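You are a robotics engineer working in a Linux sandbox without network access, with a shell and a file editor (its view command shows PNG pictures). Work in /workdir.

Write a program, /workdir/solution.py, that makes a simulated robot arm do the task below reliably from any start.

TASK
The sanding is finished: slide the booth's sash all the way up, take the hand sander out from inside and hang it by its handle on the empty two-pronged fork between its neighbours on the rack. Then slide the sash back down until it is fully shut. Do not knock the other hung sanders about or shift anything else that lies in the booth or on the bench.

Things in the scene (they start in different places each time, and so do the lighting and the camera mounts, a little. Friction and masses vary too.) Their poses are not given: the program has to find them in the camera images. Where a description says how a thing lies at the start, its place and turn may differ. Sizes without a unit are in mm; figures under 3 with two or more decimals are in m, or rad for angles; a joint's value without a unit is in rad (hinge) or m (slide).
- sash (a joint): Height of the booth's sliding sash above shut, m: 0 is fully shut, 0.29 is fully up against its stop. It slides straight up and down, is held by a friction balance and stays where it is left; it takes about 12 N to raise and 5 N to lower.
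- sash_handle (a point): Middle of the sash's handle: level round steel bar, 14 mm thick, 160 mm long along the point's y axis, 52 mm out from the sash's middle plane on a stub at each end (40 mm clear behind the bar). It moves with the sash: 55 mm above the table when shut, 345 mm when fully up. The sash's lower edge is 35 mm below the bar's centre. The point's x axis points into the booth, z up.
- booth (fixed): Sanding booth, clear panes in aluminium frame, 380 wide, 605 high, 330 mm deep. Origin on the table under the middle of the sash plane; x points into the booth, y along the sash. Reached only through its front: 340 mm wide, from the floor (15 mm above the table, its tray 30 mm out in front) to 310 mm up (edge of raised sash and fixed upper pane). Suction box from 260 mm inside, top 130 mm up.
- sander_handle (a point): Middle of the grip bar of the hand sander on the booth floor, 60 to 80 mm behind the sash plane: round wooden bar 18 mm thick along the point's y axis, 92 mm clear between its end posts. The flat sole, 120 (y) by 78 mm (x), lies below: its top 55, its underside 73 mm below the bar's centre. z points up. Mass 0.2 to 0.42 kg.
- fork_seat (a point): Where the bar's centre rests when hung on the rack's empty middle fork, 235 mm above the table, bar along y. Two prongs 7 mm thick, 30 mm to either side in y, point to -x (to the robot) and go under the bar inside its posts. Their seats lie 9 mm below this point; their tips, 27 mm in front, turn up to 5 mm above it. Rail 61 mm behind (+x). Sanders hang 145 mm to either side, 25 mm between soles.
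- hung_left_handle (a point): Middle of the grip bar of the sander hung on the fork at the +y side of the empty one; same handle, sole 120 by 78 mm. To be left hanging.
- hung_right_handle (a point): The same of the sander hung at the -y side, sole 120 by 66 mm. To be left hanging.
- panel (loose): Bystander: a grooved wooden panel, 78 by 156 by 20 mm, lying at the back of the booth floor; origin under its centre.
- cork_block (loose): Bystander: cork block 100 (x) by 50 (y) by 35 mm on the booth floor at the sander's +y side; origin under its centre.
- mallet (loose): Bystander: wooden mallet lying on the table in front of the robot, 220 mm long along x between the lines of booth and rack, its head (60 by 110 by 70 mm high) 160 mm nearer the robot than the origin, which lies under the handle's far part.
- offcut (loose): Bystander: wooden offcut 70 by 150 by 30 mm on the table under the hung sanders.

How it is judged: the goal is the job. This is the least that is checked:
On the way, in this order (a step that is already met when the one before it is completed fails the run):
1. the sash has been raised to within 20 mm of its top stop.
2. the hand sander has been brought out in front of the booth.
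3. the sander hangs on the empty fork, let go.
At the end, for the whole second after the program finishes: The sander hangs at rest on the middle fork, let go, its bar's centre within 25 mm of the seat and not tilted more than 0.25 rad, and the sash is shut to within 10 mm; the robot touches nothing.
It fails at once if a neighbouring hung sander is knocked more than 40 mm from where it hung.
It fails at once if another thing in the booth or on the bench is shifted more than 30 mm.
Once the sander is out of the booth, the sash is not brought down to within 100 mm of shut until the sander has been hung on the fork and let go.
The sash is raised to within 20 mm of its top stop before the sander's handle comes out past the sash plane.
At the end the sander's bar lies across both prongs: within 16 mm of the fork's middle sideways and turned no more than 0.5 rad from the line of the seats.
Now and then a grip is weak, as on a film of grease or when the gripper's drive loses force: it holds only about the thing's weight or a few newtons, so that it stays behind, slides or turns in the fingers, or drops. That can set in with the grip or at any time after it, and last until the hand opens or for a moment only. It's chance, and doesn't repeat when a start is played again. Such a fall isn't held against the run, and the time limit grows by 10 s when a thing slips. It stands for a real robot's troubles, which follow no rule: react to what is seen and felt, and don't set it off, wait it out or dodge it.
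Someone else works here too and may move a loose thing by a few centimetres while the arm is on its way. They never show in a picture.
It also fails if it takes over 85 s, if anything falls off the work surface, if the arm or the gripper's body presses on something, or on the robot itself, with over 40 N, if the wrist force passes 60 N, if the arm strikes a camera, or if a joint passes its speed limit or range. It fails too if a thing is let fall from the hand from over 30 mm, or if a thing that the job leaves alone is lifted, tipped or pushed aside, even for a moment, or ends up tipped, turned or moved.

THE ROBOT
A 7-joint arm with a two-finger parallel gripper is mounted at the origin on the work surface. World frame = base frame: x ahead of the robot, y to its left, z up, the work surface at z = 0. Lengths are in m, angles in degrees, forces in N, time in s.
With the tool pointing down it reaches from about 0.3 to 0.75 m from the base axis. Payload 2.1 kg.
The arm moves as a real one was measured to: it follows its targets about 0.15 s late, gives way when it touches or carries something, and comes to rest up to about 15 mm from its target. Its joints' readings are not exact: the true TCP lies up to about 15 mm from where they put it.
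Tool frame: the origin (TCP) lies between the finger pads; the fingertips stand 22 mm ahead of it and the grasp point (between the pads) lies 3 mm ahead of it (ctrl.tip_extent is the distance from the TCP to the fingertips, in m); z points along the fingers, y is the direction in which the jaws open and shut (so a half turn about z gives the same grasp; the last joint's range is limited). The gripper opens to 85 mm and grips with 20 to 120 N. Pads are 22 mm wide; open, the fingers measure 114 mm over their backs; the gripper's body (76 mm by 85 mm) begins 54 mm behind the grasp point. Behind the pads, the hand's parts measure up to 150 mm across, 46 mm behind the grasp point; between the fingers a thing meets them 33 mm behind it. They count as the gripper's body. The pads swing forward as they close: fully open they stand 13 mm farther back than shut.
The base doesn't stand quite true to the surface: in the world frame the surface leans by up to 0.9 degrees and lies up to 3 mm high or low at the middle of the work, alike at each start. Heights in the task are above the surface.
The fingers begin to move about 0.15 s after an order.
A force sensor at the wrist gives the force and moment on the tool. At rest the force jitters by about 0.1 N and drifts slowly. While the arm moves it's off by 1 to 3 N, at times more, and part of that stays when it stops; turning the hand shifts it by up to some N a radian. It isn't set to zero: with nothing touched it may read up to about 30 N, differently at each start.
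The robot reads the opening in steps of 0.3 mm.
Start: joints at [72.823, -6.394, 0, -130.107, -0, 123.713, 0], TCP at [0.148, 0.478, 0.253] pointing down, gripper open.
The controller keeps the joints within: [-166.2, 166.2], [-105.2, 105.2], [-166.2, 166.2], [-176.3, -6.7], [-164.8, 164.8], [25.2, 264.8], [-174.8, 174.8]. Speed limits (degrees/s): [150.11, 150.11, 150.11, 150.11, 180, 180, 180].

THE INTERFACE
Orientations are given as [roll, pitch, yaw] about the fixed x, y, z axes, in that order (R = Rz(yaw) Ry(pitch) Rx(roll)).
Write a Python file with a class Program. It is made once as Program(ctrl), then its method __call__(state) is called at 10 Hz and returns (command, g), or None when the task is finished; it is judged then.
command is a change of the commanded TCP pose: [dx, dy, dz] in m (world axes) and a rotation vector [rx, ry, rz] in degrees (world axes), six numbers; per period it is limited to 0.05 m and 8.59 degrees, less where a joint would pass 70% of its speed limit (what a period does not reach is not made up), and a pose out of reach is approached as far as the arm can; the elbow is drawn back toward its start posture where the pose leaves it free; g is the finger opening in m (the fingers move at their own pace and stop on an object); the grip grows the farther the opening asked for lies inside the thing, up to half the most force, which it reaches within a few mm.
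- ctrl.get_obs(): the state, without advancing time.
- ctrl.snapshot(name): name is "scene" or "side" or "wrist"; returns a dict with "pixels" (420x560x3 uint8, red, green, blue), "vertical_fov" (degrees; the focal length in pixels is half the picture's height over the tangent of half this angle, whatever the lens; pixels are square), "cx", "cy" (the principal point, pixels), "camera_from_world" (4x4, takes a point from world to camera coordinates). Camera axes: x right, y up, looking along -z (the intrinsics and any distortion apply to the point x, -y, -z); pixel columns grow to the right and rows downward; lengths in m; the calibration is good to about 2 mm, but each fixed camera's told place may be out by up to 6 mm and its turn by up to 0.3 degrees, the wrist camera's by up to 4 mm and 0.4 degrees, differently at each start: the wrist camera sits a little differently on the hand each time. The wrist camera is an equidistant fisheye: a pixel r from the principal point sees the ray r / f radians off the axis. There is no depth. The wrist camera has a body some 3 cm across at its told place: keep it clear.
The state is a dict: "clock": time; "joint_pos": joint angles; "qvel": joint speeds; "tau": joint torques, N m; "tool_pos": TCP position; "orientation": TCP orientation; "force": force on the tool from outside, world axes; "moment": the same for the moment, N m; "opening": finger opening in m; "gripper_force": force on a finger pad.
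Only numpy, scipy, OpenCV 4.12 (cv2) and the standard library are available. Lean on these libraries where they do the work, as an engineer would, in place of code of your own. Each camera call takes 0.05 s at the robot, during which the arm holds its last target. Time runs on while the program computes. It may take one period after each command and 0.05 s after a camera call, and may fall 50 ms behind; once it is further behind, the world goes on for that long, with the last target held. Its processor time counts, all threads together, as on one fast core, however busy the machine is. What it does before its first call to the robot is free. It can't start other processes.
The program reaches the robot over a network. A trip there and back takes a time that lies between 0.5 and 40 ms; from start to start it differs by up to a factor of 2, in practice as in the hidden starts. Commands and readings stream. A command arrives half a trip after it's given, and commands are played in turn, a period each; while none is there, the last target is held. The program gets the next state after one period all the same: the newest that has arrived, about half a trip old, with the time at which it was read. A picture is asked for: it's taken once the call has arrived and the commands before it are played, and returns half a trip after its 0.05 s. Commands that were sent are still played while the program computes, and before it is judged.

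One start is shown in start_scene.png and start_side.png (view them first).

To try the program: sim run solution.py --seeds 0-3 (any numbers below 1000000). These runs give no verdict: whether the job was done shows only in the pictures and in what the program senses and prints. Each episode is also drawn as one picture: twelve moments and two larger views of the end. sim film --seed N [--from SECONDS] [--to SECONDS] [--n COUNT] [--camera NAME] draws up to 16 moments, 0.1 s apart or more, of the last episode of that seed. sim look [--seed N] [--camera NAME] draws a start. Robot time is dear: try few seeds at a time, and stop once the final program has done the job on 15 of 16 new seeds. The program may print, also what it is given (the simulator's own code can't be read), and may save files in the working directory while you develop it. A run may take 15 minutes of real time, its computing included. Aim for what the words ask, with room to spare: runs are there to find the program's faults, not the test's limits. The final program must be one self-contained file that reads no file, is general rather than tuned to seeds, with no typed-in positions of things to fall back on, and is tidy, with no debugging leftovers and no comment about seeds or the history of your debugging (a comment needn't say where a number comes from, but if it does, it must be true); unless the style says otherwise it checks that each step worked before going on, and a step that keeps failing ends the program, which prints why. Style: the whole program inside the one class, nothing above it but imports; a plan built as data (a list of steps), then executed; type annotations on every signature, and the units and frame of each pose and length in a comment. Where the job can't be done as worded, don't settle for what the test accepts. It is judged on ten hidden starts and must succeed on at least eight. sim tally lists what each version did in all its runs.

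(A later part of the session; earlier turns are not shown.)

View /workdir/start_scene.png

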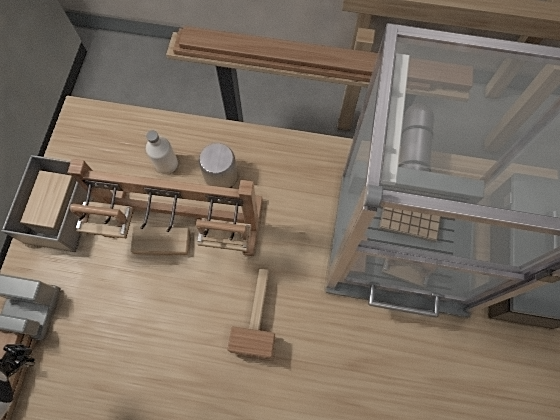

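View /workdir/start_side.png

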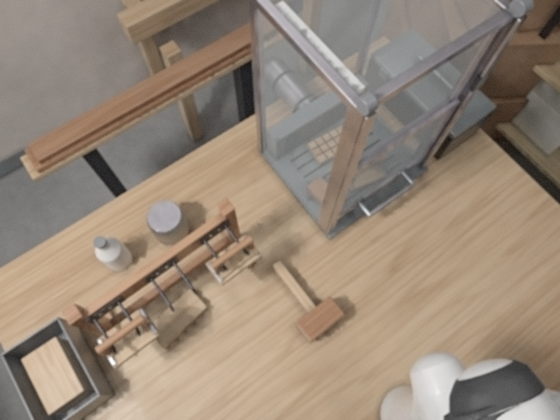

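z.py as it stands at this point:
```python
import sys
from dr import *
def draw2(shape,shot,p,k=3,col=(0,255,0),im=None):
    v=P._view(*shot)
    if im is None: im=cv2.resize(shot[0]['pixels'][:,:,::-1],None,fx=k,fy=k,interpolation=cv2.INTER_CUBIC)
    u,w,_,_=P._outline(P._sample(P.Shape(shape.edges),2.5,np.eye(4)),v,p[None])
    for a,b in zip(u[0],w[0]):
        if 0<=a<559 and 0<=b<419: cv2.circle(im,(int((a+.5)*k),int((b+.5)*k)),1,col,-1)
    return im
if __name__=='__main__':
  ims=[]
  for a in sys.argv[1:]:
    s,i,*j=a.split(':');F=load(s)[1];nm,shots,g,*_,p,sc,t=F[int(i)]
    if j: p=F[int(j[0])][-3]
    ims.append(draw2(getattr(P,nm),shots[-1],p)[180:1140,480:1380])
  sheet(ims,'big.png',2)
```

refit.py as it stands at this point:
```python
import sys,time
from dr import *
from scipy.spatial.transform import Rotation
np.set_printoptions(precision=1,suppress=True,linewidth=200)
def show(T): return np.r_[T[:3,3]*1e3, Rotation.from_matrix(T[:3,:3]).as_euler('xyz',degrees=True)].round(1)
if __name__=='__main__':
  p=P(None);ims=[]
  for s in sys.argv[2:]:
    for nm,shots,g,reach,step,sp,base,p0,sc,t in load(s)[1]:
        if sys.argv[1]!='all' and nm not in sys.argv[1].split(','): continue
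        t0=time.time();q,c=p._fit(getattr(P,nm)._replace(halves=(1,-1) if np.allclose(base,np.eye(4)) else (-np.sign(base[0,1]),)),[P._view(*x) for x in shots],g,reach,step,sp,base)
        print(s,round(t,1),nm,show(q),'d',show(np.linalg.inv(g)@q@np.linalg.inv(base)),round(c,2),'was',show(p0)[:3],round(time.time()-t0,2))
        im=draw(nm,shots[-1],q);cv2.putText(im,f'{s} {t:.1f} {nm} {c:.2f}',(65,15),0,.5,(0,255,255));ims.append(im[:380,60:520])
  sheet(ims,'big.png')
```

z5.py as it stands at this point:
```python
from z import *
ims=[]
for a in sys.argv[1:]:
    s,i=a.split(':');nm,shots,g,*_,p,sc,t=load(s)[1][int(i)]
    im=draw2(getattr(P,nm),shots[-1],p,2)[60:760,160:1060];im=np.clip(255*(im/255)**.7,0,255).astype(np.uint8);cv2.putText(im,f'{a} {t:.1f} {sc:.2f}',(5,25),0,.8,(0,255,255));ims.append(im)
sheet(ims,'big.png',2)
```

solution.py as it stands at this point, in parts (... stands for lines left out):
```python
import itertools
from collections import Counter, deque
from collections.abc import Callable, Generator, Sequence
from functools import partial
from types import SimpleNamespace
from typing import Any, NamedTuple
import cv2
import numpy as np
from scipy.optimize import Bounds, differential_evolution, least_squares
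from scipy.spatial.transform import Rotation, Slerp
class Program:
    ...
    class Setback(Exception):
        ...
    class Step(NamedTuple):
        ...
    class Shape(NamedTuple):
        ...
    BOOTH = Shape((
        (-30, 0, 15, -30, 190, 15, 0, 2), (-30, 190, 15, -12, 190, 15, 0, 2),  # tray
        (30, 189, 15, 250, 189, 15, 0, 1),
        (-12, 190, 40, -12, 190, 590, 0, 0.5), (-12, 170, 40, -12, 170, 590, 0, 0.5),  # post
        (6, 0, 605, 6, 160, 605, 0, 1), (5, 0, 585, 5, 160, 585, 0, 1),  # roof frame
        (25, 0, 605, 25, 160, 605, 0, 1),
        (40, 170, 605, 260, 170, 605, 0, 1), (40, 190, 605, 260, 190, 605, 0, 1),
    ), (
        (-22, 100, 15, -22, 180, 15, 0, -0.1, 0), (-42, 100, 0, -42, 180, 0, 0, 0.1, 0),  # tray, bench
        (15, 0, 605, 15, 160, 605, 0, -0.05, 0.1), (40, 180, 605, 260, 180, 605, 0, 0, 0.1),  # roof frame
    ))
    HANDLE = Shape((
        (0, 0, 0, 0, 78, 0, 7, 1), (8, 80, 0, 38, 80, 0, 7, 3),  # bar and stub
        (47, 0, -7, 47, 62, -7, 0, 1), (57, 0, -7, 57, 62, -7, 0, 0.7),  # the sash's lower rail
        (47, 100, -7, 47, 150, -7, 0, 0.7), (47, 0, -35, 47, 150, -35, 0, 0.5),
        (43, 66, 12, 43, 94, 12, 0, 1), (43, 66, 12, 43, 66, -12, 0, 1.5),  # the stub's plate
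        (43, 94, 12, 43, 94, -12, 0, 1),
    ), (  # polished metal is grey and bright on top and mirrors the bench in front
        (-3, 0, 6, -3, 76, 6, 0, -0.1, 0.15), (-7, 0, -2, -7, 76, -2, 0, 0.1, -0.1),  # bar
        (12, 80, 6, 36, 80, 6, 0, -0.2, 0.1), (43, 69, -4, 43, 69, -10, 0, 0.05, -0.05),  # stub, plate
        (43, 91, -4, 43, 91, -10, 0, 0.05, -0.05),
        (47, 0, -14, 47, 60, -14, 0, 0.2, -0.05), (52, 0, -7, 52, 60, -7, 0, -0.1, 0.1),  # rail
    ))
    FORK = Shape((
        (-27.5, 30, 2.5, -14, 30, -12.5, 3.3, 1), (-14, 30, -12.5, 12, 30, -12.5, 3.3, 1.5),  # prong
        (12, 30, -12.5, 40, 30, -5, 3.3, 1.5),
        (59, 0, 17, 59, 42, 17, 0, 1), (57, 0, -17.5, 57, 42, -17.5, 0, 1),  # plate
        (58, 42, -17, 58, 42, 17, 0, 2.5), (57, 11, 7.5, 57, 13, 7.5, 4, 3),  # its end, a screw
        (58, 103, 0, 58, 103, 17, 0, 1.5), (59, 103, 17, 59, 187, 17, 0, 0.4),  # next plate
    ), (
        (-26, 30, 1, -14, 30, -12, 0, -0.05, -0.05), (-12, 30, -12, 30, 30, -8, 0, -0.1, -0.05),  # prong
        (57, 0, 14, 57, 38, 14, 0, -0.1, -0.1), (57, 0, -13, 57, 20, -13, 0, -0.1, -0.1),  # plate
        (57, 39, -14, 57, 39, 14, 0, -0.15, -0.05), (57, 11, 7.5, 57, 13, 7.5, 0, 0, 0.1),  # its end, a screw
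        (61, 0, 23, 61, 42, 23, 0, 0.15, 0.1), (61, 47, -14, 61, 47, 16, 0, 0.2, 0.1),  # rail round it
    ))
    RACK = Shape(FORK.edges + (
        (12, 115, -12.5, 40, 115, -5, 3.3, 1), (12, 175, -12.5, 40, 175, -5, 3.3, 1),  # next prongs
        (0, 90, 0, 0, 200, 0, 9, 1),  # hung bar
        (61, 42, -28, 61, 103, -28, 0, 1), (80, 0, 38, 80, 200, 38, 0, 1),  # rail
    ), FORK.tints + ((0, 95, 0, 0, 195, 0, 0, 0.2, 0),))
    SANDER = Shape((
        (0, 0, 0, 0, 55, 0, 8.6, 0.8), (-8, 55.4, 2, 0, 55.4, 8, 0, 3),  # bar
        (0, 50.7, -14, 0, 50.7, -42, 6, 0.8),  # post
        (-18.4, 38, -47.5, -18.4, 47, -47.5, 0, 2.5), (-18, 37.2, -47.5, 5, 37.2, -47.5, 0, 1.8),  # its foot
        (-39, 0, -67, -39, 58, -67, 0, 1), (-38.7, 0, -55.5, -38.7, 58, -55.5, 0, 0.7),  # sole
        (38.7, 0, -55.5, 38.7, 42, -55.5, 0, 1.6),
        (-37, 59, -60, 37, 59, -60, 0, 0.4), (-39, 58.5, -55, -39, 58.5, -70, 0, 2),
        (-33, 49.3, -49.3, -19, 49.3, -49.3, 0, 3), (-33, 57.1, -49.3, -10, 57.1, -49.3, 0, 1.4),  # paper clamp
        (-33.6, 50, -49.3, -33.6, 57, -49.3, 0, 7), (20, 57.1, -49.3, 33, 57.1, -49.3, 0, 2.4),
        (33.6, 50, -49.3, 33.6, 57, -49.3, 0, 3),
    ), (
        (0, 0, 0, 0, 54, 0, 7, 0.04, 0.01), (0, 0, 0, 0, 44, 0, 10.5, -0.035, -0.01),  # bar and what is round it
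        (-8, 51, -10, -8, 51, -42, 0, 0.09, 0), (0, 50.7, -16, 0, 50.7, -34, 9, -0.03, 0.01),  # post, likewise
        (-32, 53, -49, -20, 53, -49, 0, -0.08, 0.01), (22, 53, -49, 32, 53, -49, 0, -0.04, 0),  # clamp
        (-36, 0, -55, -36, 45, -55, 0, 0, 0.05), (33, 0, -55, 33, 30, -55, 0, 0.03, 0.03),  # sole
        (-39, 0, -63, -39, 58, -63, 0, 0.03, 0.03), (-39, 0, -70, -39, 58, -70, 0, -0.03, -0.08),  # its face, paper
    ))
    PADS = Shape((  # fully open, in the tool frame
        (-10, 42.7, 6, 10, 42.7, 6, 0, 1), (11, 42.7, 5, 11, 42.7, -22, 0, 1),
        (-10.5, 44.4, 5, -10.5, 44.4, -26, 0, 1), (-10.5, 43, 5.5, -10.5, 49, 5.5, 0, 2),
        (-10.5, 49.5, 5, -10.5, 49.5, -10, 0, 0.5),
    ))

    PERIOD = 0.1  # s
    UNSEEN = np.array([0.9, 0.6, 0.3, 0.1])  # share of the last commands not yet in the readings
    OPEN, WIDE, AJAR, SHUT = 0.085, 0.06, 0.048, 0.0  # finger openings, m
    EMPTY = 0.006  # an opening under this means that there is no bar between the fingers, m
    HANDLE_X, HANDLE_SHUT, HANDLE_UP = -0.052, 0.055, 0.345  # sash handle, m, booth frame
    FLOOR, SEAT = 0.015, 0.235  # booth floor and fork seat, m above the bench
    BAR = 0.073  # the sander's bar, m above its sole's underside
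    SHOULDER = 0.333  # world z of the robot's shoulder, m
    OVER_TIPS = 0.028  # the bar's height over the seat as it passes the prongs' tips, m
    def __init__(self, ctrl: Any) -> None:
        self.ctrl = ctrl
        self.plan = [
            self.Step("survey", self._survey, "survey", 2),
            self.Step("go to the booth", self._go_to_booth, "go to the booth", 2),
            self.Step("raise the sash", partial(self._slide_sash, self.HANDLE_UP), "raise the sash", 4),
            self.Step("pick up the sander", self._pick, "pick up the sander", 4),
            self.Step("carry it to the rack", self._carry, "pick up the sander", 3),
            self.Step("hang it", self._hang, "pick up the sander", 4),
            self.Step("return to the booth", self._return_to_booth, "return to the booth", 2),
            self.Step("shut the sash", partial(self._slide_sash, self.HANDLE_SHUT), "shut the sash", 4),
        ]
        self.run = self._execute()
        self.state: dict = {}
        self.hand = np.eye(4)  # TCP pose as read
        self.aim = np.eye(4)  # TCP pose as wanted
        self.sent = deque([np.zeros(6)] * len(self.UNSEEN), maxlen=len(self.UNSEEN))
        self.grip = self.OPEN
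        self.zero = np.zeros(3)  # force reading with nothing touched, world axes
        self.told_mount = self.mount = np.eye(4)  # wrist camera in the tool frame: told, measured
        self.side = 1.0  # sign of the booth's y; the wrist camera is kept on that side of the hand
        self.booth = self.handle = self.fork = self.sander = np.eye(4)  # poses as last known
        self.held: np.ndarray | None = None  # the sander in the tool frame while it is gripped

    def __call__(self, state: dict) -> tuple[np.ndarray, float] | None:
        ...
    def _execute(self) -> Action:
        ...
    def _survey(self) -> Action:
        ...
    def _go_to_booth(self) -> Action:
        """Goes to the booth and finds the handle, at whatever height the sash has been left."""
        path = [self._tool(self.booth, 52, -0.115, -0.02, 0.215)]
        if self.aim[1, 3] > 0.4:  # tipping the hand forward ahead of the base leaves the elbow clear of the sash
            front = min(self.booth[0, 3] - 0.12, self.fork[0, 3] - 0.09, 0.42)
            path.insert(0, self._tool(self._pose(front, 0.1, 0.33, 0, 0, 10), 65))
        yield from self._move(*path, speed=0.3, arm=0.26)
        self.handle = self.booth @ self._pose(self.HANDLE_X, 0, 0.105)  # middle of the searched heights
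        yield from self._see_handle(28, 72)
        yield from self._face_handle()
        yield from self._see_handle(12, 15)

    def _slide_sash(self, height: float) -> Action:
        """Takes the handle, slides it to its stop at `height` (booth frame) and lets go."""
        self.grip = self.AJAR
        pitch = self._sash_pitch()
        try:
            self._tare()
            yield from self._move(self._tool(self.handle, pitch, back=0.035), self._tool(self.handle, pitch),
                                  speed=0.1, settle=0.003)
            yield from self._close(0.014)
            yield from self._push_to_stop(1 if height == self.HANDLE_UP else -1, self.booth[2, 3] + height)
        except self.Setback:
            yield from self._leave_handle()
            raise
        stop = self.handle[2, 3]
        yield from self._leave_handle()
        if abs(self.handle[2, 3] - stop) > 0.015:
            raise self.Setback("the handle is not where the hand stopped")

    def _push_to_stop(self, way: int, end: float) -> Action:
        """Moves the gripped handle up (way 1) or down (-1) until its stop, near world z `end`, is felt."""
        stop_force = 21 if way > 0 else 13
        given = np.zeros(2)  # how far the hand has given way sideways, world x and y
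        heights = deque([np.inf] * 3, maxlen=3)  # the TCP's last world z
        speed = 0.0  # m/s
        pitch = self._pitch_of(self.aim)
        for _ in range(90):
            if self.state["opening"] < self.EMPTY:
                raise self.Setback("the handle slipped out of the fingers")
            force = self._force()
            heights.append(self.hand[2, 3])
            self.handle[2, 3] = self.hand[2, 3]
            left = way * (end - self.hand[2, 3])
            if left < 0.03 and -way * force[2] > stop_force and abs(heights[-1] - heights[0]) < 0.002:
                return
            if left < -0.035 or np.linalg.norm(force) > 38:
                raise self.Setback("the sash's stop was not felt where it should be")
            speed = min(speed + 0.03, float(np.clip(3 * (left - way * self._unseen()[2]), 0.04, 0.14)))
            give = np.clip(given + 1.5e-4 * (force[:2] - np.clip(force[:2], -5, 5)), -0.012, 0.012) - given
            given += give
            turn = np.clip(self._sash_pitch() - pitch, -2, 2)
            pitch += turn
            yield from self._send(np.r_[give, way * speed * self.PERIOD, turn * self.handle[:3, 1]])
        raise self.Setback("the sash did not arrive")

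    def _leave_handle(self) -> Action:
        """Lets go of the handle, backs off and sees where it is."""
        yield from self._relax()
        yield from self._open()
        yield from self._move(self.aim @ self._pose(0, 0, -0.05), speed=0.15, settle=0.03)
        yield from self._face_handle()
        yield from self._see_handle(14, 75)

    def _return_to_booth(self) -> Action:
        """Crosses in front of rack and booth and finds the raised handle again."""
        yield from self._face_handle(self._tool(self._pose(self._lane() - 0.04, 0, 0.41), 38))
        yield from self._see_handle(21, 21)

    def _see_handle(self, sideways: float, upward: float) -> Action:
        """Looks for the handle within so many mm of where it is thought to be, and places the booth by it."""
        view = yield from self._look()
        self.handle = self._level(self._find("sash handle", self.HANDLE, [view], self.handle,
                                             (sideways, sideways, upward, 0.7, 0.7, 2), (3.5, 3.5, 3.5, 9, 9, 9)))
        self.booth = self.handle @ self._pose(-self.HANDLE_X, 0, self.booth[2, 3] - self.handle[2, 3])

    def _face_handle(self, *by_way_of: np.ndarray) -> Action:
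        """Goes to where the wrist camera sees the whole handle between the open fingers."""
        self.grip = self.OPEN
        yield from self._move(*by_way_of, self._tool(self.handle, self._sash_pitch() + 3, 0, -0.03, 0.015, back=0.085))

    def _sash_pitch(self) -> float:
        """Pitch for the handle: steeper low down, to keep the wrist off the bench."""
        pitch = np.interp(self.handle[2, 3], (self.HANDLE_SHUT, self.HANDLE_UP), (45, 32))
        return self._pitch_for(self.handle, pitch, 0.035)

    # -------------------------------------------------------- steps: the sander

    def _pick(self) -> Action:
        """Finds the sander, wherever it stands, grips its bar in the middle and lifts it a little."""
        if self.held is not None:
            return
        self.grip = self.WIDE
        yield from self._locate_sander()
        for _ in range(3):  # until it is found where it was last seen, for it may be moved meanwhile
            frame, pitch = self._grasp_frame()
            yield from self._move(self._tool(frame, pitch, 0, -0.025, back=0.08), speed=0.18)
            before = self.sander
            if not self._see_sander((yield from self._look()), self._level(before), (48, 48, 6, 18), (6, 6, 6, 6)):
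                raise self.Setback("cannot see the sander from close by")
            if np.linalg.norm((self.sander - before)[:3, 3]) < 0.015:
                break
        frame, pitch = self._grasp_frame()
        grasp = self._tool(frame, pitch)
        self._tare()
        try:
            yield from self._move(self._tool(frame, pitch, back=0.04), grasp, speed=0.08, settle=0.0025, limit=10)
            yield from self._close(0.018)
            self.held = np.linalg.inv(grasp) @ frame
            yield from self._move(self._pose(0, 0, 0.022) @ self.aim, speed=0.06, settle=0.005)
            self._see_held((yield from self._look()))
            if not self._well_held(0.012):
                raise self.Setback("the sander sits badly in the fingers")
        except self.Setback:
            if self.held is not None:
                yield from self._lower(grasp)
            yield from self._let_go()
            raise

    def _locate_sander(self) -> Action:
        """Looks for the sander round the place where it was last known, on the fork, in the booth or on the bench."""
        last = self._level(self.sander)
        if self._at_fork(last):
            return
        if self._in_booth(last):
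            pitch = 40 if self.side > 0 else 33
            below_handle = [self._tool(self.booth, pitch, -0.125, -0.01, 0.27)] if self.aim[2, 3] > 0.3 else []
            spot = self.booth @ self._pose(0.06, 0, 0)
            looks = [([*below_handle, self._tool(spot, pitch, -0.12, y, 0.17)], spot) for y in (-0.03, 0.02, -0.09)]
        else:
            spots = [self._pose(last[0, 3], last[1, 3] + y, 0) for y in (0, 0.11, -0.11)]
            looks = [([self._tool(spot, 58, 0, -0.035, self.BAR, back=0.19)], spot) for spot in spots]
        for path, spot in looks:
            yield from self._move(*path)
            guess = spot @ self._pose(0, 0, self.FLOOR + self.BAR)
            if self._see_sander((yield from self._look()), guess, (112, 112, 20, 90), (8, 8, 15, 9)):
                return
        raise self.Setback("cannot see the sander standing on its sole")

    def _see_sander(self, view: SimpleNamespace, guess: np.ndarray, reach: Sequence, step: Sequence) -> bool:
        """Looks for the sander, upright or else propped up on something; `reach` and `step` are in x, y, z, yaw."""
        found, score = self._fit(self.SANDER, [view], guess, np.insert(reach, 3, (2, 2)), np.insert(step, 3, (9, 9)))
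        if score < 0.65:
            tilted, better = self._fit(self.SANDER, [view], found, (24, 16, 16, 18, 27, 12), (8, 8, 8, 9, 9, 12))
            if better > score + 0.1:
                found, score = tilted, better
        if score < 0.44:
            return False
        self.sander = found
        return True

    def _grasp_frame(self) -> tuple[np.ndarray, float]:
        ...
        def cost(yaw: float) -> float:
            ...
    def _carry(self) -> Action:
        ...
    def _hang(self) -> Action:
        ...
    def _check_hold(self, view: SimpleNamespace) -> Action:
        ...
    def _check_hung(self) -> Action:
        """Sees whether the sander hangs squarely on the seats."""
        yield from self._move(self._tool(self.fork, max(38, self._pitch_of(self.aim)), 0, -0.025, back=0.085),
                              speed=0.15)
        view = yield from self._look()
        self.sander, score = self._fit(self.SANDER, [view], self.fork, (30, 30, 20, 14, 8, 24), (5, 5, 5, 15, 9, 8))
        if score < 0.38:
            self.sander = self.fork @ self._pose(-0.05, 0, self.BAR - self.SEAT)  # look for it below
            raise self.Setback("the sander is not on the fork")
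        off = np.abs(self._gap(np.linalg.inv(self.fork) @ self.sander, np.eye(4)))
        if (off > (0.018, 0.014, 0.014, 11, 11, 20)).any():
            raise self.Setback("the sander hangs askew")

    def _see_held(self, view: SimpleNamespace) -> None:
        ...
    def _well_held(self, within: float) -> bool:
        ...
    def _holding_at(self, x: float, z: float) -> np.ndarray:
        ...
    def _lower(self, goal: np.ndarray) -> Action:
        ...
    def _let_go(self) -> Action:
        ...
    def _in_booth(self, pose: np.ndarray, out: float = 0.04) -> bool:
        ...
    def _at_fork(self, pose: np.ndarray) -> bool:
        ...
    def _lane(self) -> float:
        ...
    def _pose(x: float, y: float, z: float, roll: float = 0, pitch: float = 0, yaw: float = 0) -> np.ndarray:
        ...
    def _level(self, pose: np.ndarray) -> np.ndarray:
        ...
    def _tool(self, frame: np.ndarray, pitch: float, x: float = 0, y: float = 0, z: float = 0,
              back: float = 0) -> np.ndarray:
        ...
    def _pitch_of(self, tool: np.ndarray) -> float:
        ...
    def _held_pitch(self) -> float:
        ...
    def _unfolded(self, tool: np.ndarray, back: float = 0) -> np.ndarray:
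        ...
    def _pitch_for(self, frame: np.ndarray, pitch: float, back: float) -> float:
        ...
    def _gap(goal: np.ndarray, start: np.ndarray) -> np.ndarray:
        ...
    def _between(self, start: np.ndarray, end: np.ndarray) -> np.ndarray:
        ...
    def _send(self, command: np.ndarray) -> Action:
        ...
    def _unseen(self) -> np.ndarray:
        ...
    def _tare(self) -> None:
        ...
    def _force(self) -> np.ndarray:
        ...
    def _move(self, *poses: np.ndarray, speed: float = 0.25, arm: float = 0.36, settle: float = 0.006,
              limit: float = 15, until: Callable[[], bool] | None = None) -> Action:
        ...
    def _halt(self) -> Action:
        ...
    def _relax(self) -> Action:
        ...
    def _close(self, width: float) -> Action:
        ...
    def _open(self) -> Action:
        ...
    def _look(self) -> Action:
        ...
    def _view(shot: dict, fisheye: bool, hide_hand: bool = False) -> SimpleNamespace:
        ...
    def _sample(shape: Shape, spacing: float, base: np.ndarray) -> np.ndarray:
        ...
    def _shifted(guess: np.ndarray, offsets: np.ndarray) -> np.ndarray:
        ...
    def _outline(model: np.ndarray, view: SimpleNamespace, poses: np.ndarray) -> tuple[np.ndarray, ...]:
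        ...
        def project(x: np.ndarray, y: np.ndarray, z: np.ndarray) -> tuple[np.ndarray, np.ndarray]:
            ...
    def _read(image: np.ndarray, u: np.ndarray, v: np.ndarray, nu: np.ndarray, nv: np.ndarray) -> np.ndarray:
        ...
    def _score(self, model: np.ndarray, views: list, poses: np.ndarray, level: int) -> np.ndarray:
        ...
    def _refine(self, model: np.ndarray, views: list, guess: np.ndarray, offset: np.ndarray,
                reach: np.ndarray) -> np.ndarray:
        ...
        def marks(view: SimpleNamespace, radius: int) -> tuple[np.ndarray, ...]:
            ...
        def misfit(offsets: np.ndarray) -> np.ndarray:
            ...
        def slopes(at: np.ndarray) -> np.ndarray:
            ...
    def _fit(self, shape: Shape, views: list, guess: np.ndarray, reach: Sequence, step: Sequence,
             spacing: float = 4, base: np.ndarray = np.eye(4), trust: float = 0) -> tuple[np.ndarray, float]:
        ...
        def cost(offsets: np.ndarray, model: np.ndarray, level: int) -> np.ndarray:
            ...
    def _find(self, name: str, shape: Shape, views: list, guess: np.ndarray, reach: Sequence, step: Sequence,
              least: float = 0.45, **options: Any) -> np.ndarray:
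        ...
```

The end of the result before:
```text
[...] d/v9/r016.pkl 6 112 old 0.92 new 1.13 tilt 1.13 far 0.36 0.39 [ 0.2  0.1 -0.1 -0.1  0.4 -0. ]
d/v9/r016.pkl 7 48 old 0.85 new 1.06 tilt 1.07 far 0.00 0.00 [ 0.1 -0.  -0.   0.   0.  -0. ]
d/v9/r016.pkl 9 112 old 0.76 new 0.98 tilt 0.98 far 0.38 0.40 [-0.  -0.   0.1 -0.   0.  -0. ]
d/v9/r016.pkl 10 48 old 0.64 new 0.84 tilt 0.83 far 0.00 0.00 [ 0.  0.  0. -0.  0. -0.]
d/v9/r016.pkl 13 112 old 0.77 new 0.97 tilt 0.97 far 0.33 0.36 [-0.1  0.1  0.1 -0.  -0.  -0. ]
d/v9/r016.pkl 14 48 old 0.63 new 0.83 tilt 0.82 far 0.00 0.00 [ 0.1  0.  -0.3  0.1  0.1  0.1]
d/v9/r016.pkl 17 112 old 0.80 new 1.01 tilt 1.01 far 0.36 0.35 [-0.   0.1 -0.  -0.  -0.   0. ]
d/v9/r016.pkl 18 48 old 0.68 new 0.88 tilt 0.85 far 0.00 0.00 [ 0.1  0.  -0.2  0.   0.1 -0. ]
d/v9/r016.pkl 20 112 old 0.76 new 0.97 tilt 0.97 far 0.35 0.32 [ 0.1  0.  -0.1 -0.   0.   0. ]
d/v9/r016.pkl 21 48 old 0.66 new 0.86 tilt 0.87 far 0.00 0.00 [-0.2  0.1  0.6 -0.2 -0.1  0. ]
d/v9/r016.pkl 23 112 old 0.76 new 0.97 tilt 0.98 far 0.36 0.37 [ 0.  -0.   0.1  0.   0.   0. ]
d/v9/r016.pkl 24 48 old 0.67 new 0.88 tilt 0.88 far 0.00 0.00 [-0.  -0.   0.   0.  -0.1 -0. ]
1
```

```bash
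cd /workdir && export OMP_NUM_THREADS=1; cat > q3.py <<'E'
import pickle,sys,glob
from z import *
from refit import show
p=P(None)
S=P.SANDER._replace(tints=P.SANDER.tints+((0,0,0,0,50,0,0,.25,0),))
for fn in sorted(glob.glob('d/r0*.pkl')):
    L,F=load(fn)
    o=[l[0]['opening']*1e3 for l in L if l[3][:5] in('raise','shut ') and l[2] is not None and l[2][1]==0 and abs(l[2][0][2])>0.002]
    print(fn,'opening',np.round([min(o),max(o)],1) if o else '')
    for i,(nm,shots,g,reach,step,sp,base,pp,sc,t) in enumerate(F):
        if nm!='SANDER' or reach[0]!=30: continue
        V=[P._view(*shots[0])]
        for sh,tr in ((P.SANDER,0),(S,0),(P.SANDER,.06),(S,.06)):
            f,s=p._fit(sh,V,g,reach,step,trust=tr)
            print('    ',i,f'{s:.2f}',show(np.linalg.inv(g)@f),flush=True)
E
python q3.py; python z5.py 21:19 5:-3 >/dev/null
```

```text
d/r000.pkl opening [11.9 12.2]
d/r001.pkl opening [11.9 12.2]
d/r002.pkl opening [11.9 40. ]
d/r003.pkl opening [11.9 12.2]
d/r004.pkl opening [11.9 11.9]
     12 0.62 [-6.4 -3.3  5.7 -1.1 -4.2 -0.3]
     12 0.74 [-5.7 -3.2  0.6 -1.3 -7.  -1. ]
     12 0.62 [-6.5 -3.2  5.8 -1.  -4.3 -0.3]
     12 0.74 [-5.7 -3.1  0.7 -1.5 -7.  -1.1]
d/r005.pkl opening [11.9 12.2]
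     16 0.81 [ 2.3  1.6  1.3 -0.7 -0.4  0.2]
     16 0.87 [ 3.1  1.5 -5.5 -0.1 -3.8  0.9]
     16 0.81 [ 2.4  1.6  1.2 -0.8 -0.4  0. ]
     16 0.87 [ 2.9  1.5 -4.9 -0.2 -3.6  0.9]
d/r006.pkl opening [11.9 12.2]
     12 0.57 [ 1.4 -3.6  0.1 -0.9  0.1  0. ]
     12 0.75 [ 0.7 -3.2  0.9 -2.5  0.1 -1.6]
     12 0.56 [ 0.9 -3.3  0.8 -2.5  0.1 -1.6]
     12 0.76 [ 1.6 -3.6  0.  -1.   0.2 -0.1]
d/r007.pkl opening [11.9 12.2]
     12 0.68 [ 2.3  0.6  1.8 -1.6  0.9 -0.9]
     12 0.92 [ 4.8  0.5 -2.1 -0.4 -0.5  0.4]
     12 0.68 [ 1.9  0.6  2.2 -1.1  0.9 -0.3]
     12 0.92 [ 4.8  0.4 -2.  -0.4 -0.5  0.5]
d/r008.pkl opening [11.9 12.2]
     12 0.69 [-3.3 -2.7  1.8 -0.2 -2.3 -0.2]
     12 0.82 [-3.  -2.7  1.4 -0.2 -2.3 -0.3]
     12 0.70 [-3.2 -2.7  1.8 -0.2 -2.3 -0.3]
     12 0.82 [-3.1 -2.7  1.5 -0.2 -2.3 -0.3]
d/r009.pkl opening [11.9 12.2]
     12 0.71 [ 2.4  0.9  4.1 -1.  -0.5 -2.9]
     12 0.78 [ 2.2  1.   4.3 -1.  -0.6 -2.9]
     12 0.71 [ 2.2  0.9  4.3 -0.9 -0.6 -2.9]
     12 0.78 [ 2.3  0.9  4.2 -0.9 -0.6 -2.8]
d/r010.pkl opening [11.9 11.9]
     12 0.58 [-2.9 -5.8  4.3  4.4 -2.2  2.4]
     12 0.78 [-2.7 -5.9  4.1  4.3 -2.2  2.3]
     12 0.57 [-2.6 -5.6  4.   3.7 -2.2  1.9]
     12 0.76 [-2.8 -5.6  4.2  3.6 -2.2  1.8]
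d/r011.pkl opening [11.9 12.2]
     12 0.76 [-1.4 -0.2  0.7 -0.  -0.9  0.3]
     12 0.91 [-1.4 -0.1  0.7 -0.4 -0.9  0.1]
     12 0.75 [-1.5 -0.1  0.9 -0.3 -0.9  0.1]
     12 0.91 [-1.4  0.   0.7 -0.5 -1.   0. ]
d/r012.pkl opening [11.9 12.2]
     17 0.86 [ 2.8  0.2  0.8  0.5 -0.9  1.5]
     17 1.05 [ 2.9  0.1  0.7  0.5 -1.   1.5]
     17 0.86 [ 2.7  0.2  0.9  0.5 -1.   1.4]
     17 1.05 [ 2.9  0.2  0.7  0.5 -1.   1.4]
d/r013.pkl opening [12.2 40. ]
d/r014.pkl opening [11.9 12.2]
     19 0.49 [ 3.5 -1.1  2.5 -0.  -0.4  3.1]
     19 0.62 [ 3.9 -1.4  2.2 -0.  -0.3  2.9]
     19 0.49 [ 3.5 -1.   2.5 -0.2 -0.4  3. ]
     19 0.62 [ 3.6 -1.1  2.5 -0.  -0.3  3.1]
d/r015.pkl opening [11.9 11.9]
     25 0.67 [ 2.2 -1.8 -3.  -1.2  3.7 -1.1]
     25 0.82 [-5.3 -2.   5.5 -0.4 -3.1 -0.6]
     25 0.67 [ 2.1 -1.8 -2.7 -1.3  3.7 -1.2]
     25 0.80 [ 2.3 -1.8 -2.9 -1.1  3.8 -1. ]
d/r016.pkl opening [12.2 12.2]
     21 0.82 [ 1.5  0.6  0.2  0.9 -0.1  1.2]
     21 1.01 [ 1.6  0.6  0.2  0.8 -0.   1.1]
     21 0.81 [1.5 0.6 0.2 0.8 0.  1.1]
     21 0.99 [1.5 0.7 0.4 0.2 0.1 0.4]
d/r017.pkl opening [11.9 11.9]
     12 0.72 [-4.1 -4.   1.8 -0.7 -1.7 -0.4]
     12 0.84 [-4.  -4.2  1.6 -0.3 -1.8 -0. ]
     12 0.72 [-4.  -4.   1.7 -0.7 -1.7 -0.3]
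     12 0.84 [-4.  -4.   1.8 -0.7 -1.7 -0.3]
d/r018.pkl opening [11.9 14.6]
     12 0.62 [-0.9  1.8  5.7  0.2 -0.1  1.3]
     12 0.71 [ 6.   2.4 -6.1  0.6 -4.3  2.3]
     12 0.61 [-0.8  1.7  5.6  0.3  0.   1.4]
     12 0.74 [-0.9  1.9  5.7 -0.1 -0.2  0.9]
d/r021.pkl opening [11.9 40. ]
     19 0.53 [-6.9  0.4 12.6  1.4 -5.2  1.9]
     19 0.74 [-4.2  3.1  7.9 -1.5 -5.3  2.1]
     19 0.51 [ 0.6  2.  -0.  -0.7 -0.1  1.2]
     19 0.72 [-2.3  3.2  4.6 -1.5 -5.7  1.5]
d/r022.pkl opening [11.9 12.2]
     12 0.84 [ 3.1 -1.2 -1.5 -0.8  1.5  0.6]
     12 0.97 [ 3.  -1.4 -1.5 -0.9  1.4  0.3]
     12 0.84 [ 3.1 -1.3 -1.5 -0.8  1.4  0.5]
     12 0.97 [ 3.1 -1.4 -1.5 -0.9  1.4  0.3]
d/r023.pkl opening [11.9 12.2]
     12 0.71 [-7.3 -1.4 -0.2 -0.3 -1.3  0.5]
     12 0.83 [-6.5 -1.4 -4.7 -1.2 -3.6 -0.5]
     12 0.71 [-7.1 -1.3 -0.3 -0.4 -1.3  0.4]
     12 0.84 [-7.1 -1.3 -0.4 -0.3 -1.3  0.5]
```

```bash
cd /workdir && cp solution.py sol_v12.py && python - <<'E'
s=open('solution.py').read()
def rep(a,b):
    global s
    assert s.count(a)==1,(s.count(a),a)
    s=s.replace(a,b)
rep('''            self.Step("raise the sash", partial(self._slide_sash, self.HANDLE_UP), "raise the sash", 4),
''','''            self.Step("find the handle", self._find_handle, "find the handle", 2),
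            self.Step("raise the sash", partial(self._slide_sash, self.HANDLE_UP), "find the handle", 4),
''')
rep('''            self.Step("shut the sash", partial(self._slide_sash, self.HANDLE_SHUT), "shut the sash", 4),
''','''            self.Step("find the handle again", self._find_handle, "find the handle again", 2),
            self.Step("shut the sash", partial(self._slide_sash, self.HANDLE_SHUT), "find the handle again", 4),
''')
rep('''        """Goes to the booth and finds the handle, at whatever height the sash has been left."""''',
'''        """Goes to the booth and takes a first look for the handle, at whatever height the sash has been left."""''')
rep('''        yield from self._see_handle(28, 72)
        yield from self._face_handle()
        yield from self._see_handle(12, 15)
''','''        yield from self._see_handle(28)

    def _find_handle(self) -> Action:
        """Measures the handle's place from close by; if it is not where expected, searches the sash's stroke."""
        for height in (self.handle[2, 3], 0.27, 0.13):  # world z
            self.handle[2, 3] = height
            for _ in range(3):  # until it is seen near the middle of the searched range
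                expected = self.handle
                yield from self._move(self._facing_handle())
                if not (yield from self._see_handle(21)):
                    break
                if np.linalg.norm((self.handle - expected)[:3, 3]) < 0.025:
                    return
        raise self.Setback("cannot see the sash handle")
''')
rep('''        except self.Setback:
            yield from self._leave_handle()
            raise
        stop = self.handle[2, 3]
        yield from self._leave_handle()
        if abs''','''        except self.Setback:
            yield from self._halt()
            yield from self._leave_handle()
            raise
        stop = self.handle[2, 3]
        yield from self._leave_handle()
        yield from self._find_handle()
        if abs''')
rep('''            if self.state["opening"] < self.EMPTY:
                raise self.Setback("the handle slipped out of the fingers")''','''            if not self.EMPTY < self.state["opening"] < 0.02:
                raise self.Setback("the grip on the handle was lost")''')
a=s.index('    def _leave_handle(');b=s.index('    def _sash_pitch(')
s=s[:a]+'''    def _leave_handle(self) -> Action:
        """Lets go of the handle and backs off."""
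        yield from self._relax()
        yield from self._open()
        yield from self._move(self.aim @ self._pose(0, 0, -0.05), speed=0.15, settle=0.03)
        self.grip = self.OPEN

    def _return_to_booth(self) -> Action:
        """Crosses in front of rack and booth to the raised handle."""
        self.grip = self.OPEN
        yield from self._move(self._tool(self._pose(self._lane() - 0.04, 0, 0.41), 38), self._facing_handle())

    def _see_handle(self, sideways: float) -> Action:
        """Looks for the handle up to `sideways` mm beside and 75 mm above or below where it is thought to be.

        Returns whether it was seen; if so, the booth is placed by it.
        """
        view = yield from self._look()
        found, score = self._fit(self.HANDLE, [view], self.handle, (sideways, sideways, 75, 0.7, 0.7, 2),
                                 (3.5, 3.5, 3.5, 9, 9, 9))
        if score < 0.45:
            return False
        self.handle = self._level(found)
        self.booth = self.handle @ self._pose(-self.HANDLE_X, 0, self.booth[2, 3] - self.handle[2, 3])
        return True

    def _facing_handle(self) -> np.ndarray:
        """TCP pose from which the wrist camera sees the whole handle between the open fingers."""
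        return self._tool(self.handle, self._sash_pitch() + 3, 0, -0.03, 0.015, back=0.085)

'''+s[b:]
rep('''            spot = self.booth @ self._pose(0.06, 0, 0)
''','''            depth = (np.linalg.inv(self.booth) @ last)[0, 3]
            spot = self.booth @ self._pose(np.clip(depth, 0, 0.06), 0, 0)
''')
rep('''        found, score = self._fit(self.SANDER, [view], guess, np.insert(reach, 3, (2, 2)), np.insert(step, 3, (9, 9)))
        if score < 0.65:
            tilted, better = self._fit(self.SANDER, [view], found, (24, 16, 16, 18, 27, 12), (8, 8, 8, 9, 9, 12))
            if better > score + 0.1:
                found, score = tilted, better
        if score < 0.44:
''','''        shape = self.SANDER._replace(tints=(*self.SANDER.tints, self.RED_BAR))
        found, score = self._fit(shape, [view], guess, np.insert(reach, 3, (2, 2)), np.insert(step, 3, (9, 9)))
        if score < 0.8:
            tilted, better = self._fit(shape, [view], found, (24, 16, 16, 18, 27, 12), (8, 8, 8, 9, 9, 12))
            if better > score + 0.1:
                found, score = tilted, better
        if score < 0.62:
''')
rep('''    PADS = Shape((''','''    RED_BAR = (0, 0, 0, 0, 50, 0, 0, 0.25, 0)  # a tint that tells the sander from the pale, grooved panel
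    PADS = Shape((''')
rep('''(30, 30, 20, 14, 8, 24), (5, 5, 5, 15, 9, 8))''','''(30, 30, 20, 14, 8, 24), (5, 5, 5, 15, 9, 8),
                                       trust=0.06)''')
rep('(0.018, 0.014, 0.014, 11, 11, 20)','(0.018, 0.014, 0.017, 11, 11, 20)')
open('solution.py','w').write(s)
E
grep -n "_face_handle\|_see_handle\|least" solution.py; export OMP_NUM_THREADS=1
python - <<'E'
from z import *
L,F=load(18)
for l in L:
    if l[3][:5] in('raise','shut ') and l[2] is not None and l[2][1]==0 and 12.3<l[0]['opening']*1e3<16: print(l[0]['clock'],l[0]['opening'],l[0]['gripper_force'],l[0]['tool_pos'],l[2][0][:3],l[0]['force']-l[4])
E
```

```text
10:from scipy.optimize import Bounds, differential_evolution, least_squares
177:                          (6, 6, 6, 0.05, 0.05, 0.05), (1.5, 1.5, 2, 9, 9, 9), least=0.35, spacing=2)
183:                                            (8, 12, 9, 9, 9, 4), least=0.3, spacing=20))
185:                                           (160, 420, 3, 0.5, 0.5, 20), (8, 8, 9, 9, 9, 4), least=0.33, spacing=10))
197:        yield from self._see_handle(28)
206:                if not (yield from self._see_handle(21)):
270:    def _see_handle(self, sideways: float) -> Action:
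545:        """The least pitch from `pitch` on with which the arm can come from `back` away and grip a bar at `frame`."""
775:        """Draws the model onto the nearest edges by robust least squares; returns the new offset."""
790:            parts = [3 * np.atleast_2d(offsets) / reach]
803:            offset = least_squares(lambda at: misfit(at)[0], offset, slopes, x_scale=np.minimum(reach, 3),
831:              least: float = 0.45, **options: Any) -> np.ndarray:
832:        """As _fit, but a score under `least` is a setback."""
834:        if score < least:
8.5333 0.01356 7.134822383522987 [ 0.53873581 -0.12757795  0.06619492] [0. 0. 0.] [ 0.54371793 -0.28576087 -6.11939931]
10.4333 0.014238 6.0788436233997345 [ 0.53819908 -0.12868159  0.23240081] [0.    0.    0.014] [ -2.58506336  -0.97326619 -13.9876764 ]
10.5333 0.014577 5.943741649389267 [ 0.53762114 -0.12862413  0.24696329] [0.    0.    0.014] [ -1.95325657  -0.79168881 -14.63729356]
10.6333 0.014577 5.725866258144379 [ 0.53726406 -0.12879463  0.26117207] [0.    0.    0.014] [ -1.32093138   0.59625735 -14.79188516]
10.7333 0.014577 5.828047692775726 [ 0.53702543 -0.12897032  0.27483219] [0.         0.         0.01229884] [ -1.24397938  -1.1856962  -14.87359262]
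10.8333 0.014577 5.990183651447296 [ 0.53680724 -0.12917678  0.28817018] [0.         0.         0.00875675] [ -0.95199145  -0.38500304 -14.4315227 ]
10.9333 0.014577 6.063690930604935 [ 0.53659385 -0.12942814  0.30129801] [0.         0.         0.00608098] [ -1.14696743  -0.67052672 -15.21924162]
11.0333 0.014577 5.980223715305328 [ 0.53642202 -0.12964974  0.31312714] [0.         0.         0.00404538] [ -0.95239166  -0.69978605 -14.3534171 ]
11.1333 0.014577 5.815509259700775 [ 0.53631085 -0.12976011  0.3221468 ] [0.    0.    0.004] [ -1.87292545  -0.20879996 -13.52041209]
11.2333 0.014577 6.11195906996727 [ 0.5363004  -0.12979515  0.32794076] [0.    0.    0.004] [ -3.73489586   0.26262861 -12.88755901]
11.3333 0.014577 6.481228172779083 [ 0.53631069 -0.12981219  0.3312505 ] [-3.30387287e-05  0.00000000e+00  4.00000000e-03] [-5.22025819e+00 -1.10441470e-02 -1.25987992e+01]
11.4333 0.014577 5.759444832801819 [ 0.53621789 -0.12976327  0.33401744] [0.    0.    0.004] [ -2.35558274  -0.56948493 -12.73146627]
11.5333 0.014577 5.809779614210129 [ 0.53618251 -0.12979703  0.33726657] [0.    0.    0.004] [ -2.38764585  -0.82303811 -13.18621553]
41.5833 0.01356 7.351710498332977 [ 0.54191526 -0.13665     0.34461024] [0. 0. 0.] [-5.08392462  0.13441779 -1.85667089]
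43.5833 0.014238 2.9670819640159607 [ 0.5394545  -0.13415955  0.15847285] [ 0.     0.    -0.014] [ 0.14080134 -0.53550756  5.29467196]
43.6833 0.014577 2.4976886808872223 [ 0.54018411 -0.13398269  0.14371671] [ 0.     0.    -0.014] [-0.01664157 -0.66465019  6.09421426]
43.7833 0.014577 2.5240760296583176 [ 0.54114665 -0.13377289  0.12947201] [ 0.     0.    -0.014] [ 0.50172524 -1.29972592  5.97744236]
43.8833 0.014577 2.444765791296959 [ 0.54140573 -0.13370767  0.11527687] [ 0.          0.         -0.01087457] [ 0.00996764 -0.5234671   6.78549508]
43.9833 0.014577 2.5515029579401016 [ 0.54131007 -0.13368195  0.10116109] [ 0.         0.        -0.0074837] [ 0.51762797 -0.98867476  6.12173098]
44.0833 0.014577 2.3374472558498383 [ 0.54125856 -0.13367464  0.08767758] [ 0.          0.         -0.00491676] [ 0.38868831 -0.34549737  6.30021104]
44.1833 0.014577 2.146743983030319 [ 0.54143063 -0.13366135  0.0763802 ] [ 0.     0.    -0.004] [-0.1855203   0.38767891  4.93801532]
44.2833 0.014577 1.9060783088207245 [ 0.54219469 -0.13358422  0.06902799] [ 0.     0.    -0.004] [0.35302818 0.21107869 4.33506046]
44.3833 0.014577 1.786879152059555 [ 0.54299462 -0.13347949  0.06500452] [ 0.     0.    -0.004] [ 0.3556601  -0.4959887   4.11728692]
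44.4833 0.014577 1.7904840409755707 [ 0.54349752 -0.13340372  0.06262376] [ 0.     0.    -0.004] [ 0.57150154 -0.49675227  4.67645908]
44.5833 0.014577 1.8539342656731606 [ 0.54364706 -0.13337986  0.06027163] [ 0.     0.    -0.004] [ 0.48179994 -0.89488477  4.00314986]
44.6833 0.014577 1.9261300563812256 [ 0.54368053 -0.13338293  0.05725085] [ 0.     0.    -0.004] [ 0.24733331 -1.07805668  5.14892594]
44.7833 0.012543 58.31530272960663 [ 0.5437795  -0.13340233  0.05348472] [ 0.     0.    -0.004] [ 1.70656771 -0.87513613  4.66249398]
44.8833 0.012543 59.721813797950745 [ 0.54378271 -0.13347111  0.050966  ] [-0.00060981  0.         -0.004     ] [-9.06537032  1.37030708 17.16453012]
44.9833 0.012543 60.01193940639496 [ 0.54377128 -0.13347136  0.05084039] [-0.0009058  0.        -0.004    ] [-11.03866796   2.14715567  20.35991234]
45.0833 0.012543 60.02883553504944 [ 0.54378544 -0.133471    0.05081599] [-0.00157156  0.00031947  0.00852993] [-10.47705442   2.12980402  21.32482711]
45.1833 0.012543 60.00948965549469 [ 0.54381667 -0.13347484  0.05081341] [-0.00143986  0.0002751   0.00872979] [-9.59906348  1.83398428 21.82446406]
45.2833 0.012543 59.54214334487915 [ 0.54392806 -0.13348128  0.05103286] [-0.00111788  0.00020099  0.00699371] [-7.45251425  1.33993679 17.48428251]
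45.3833 0.012543 58.65714490413666 [ 0.54407227 -0.1334699   0.05144205] [-3.88100508e-04  4.68215094e-05  3.36357030e-03] [-2.58733672  0.3121434   8.40892575]
```

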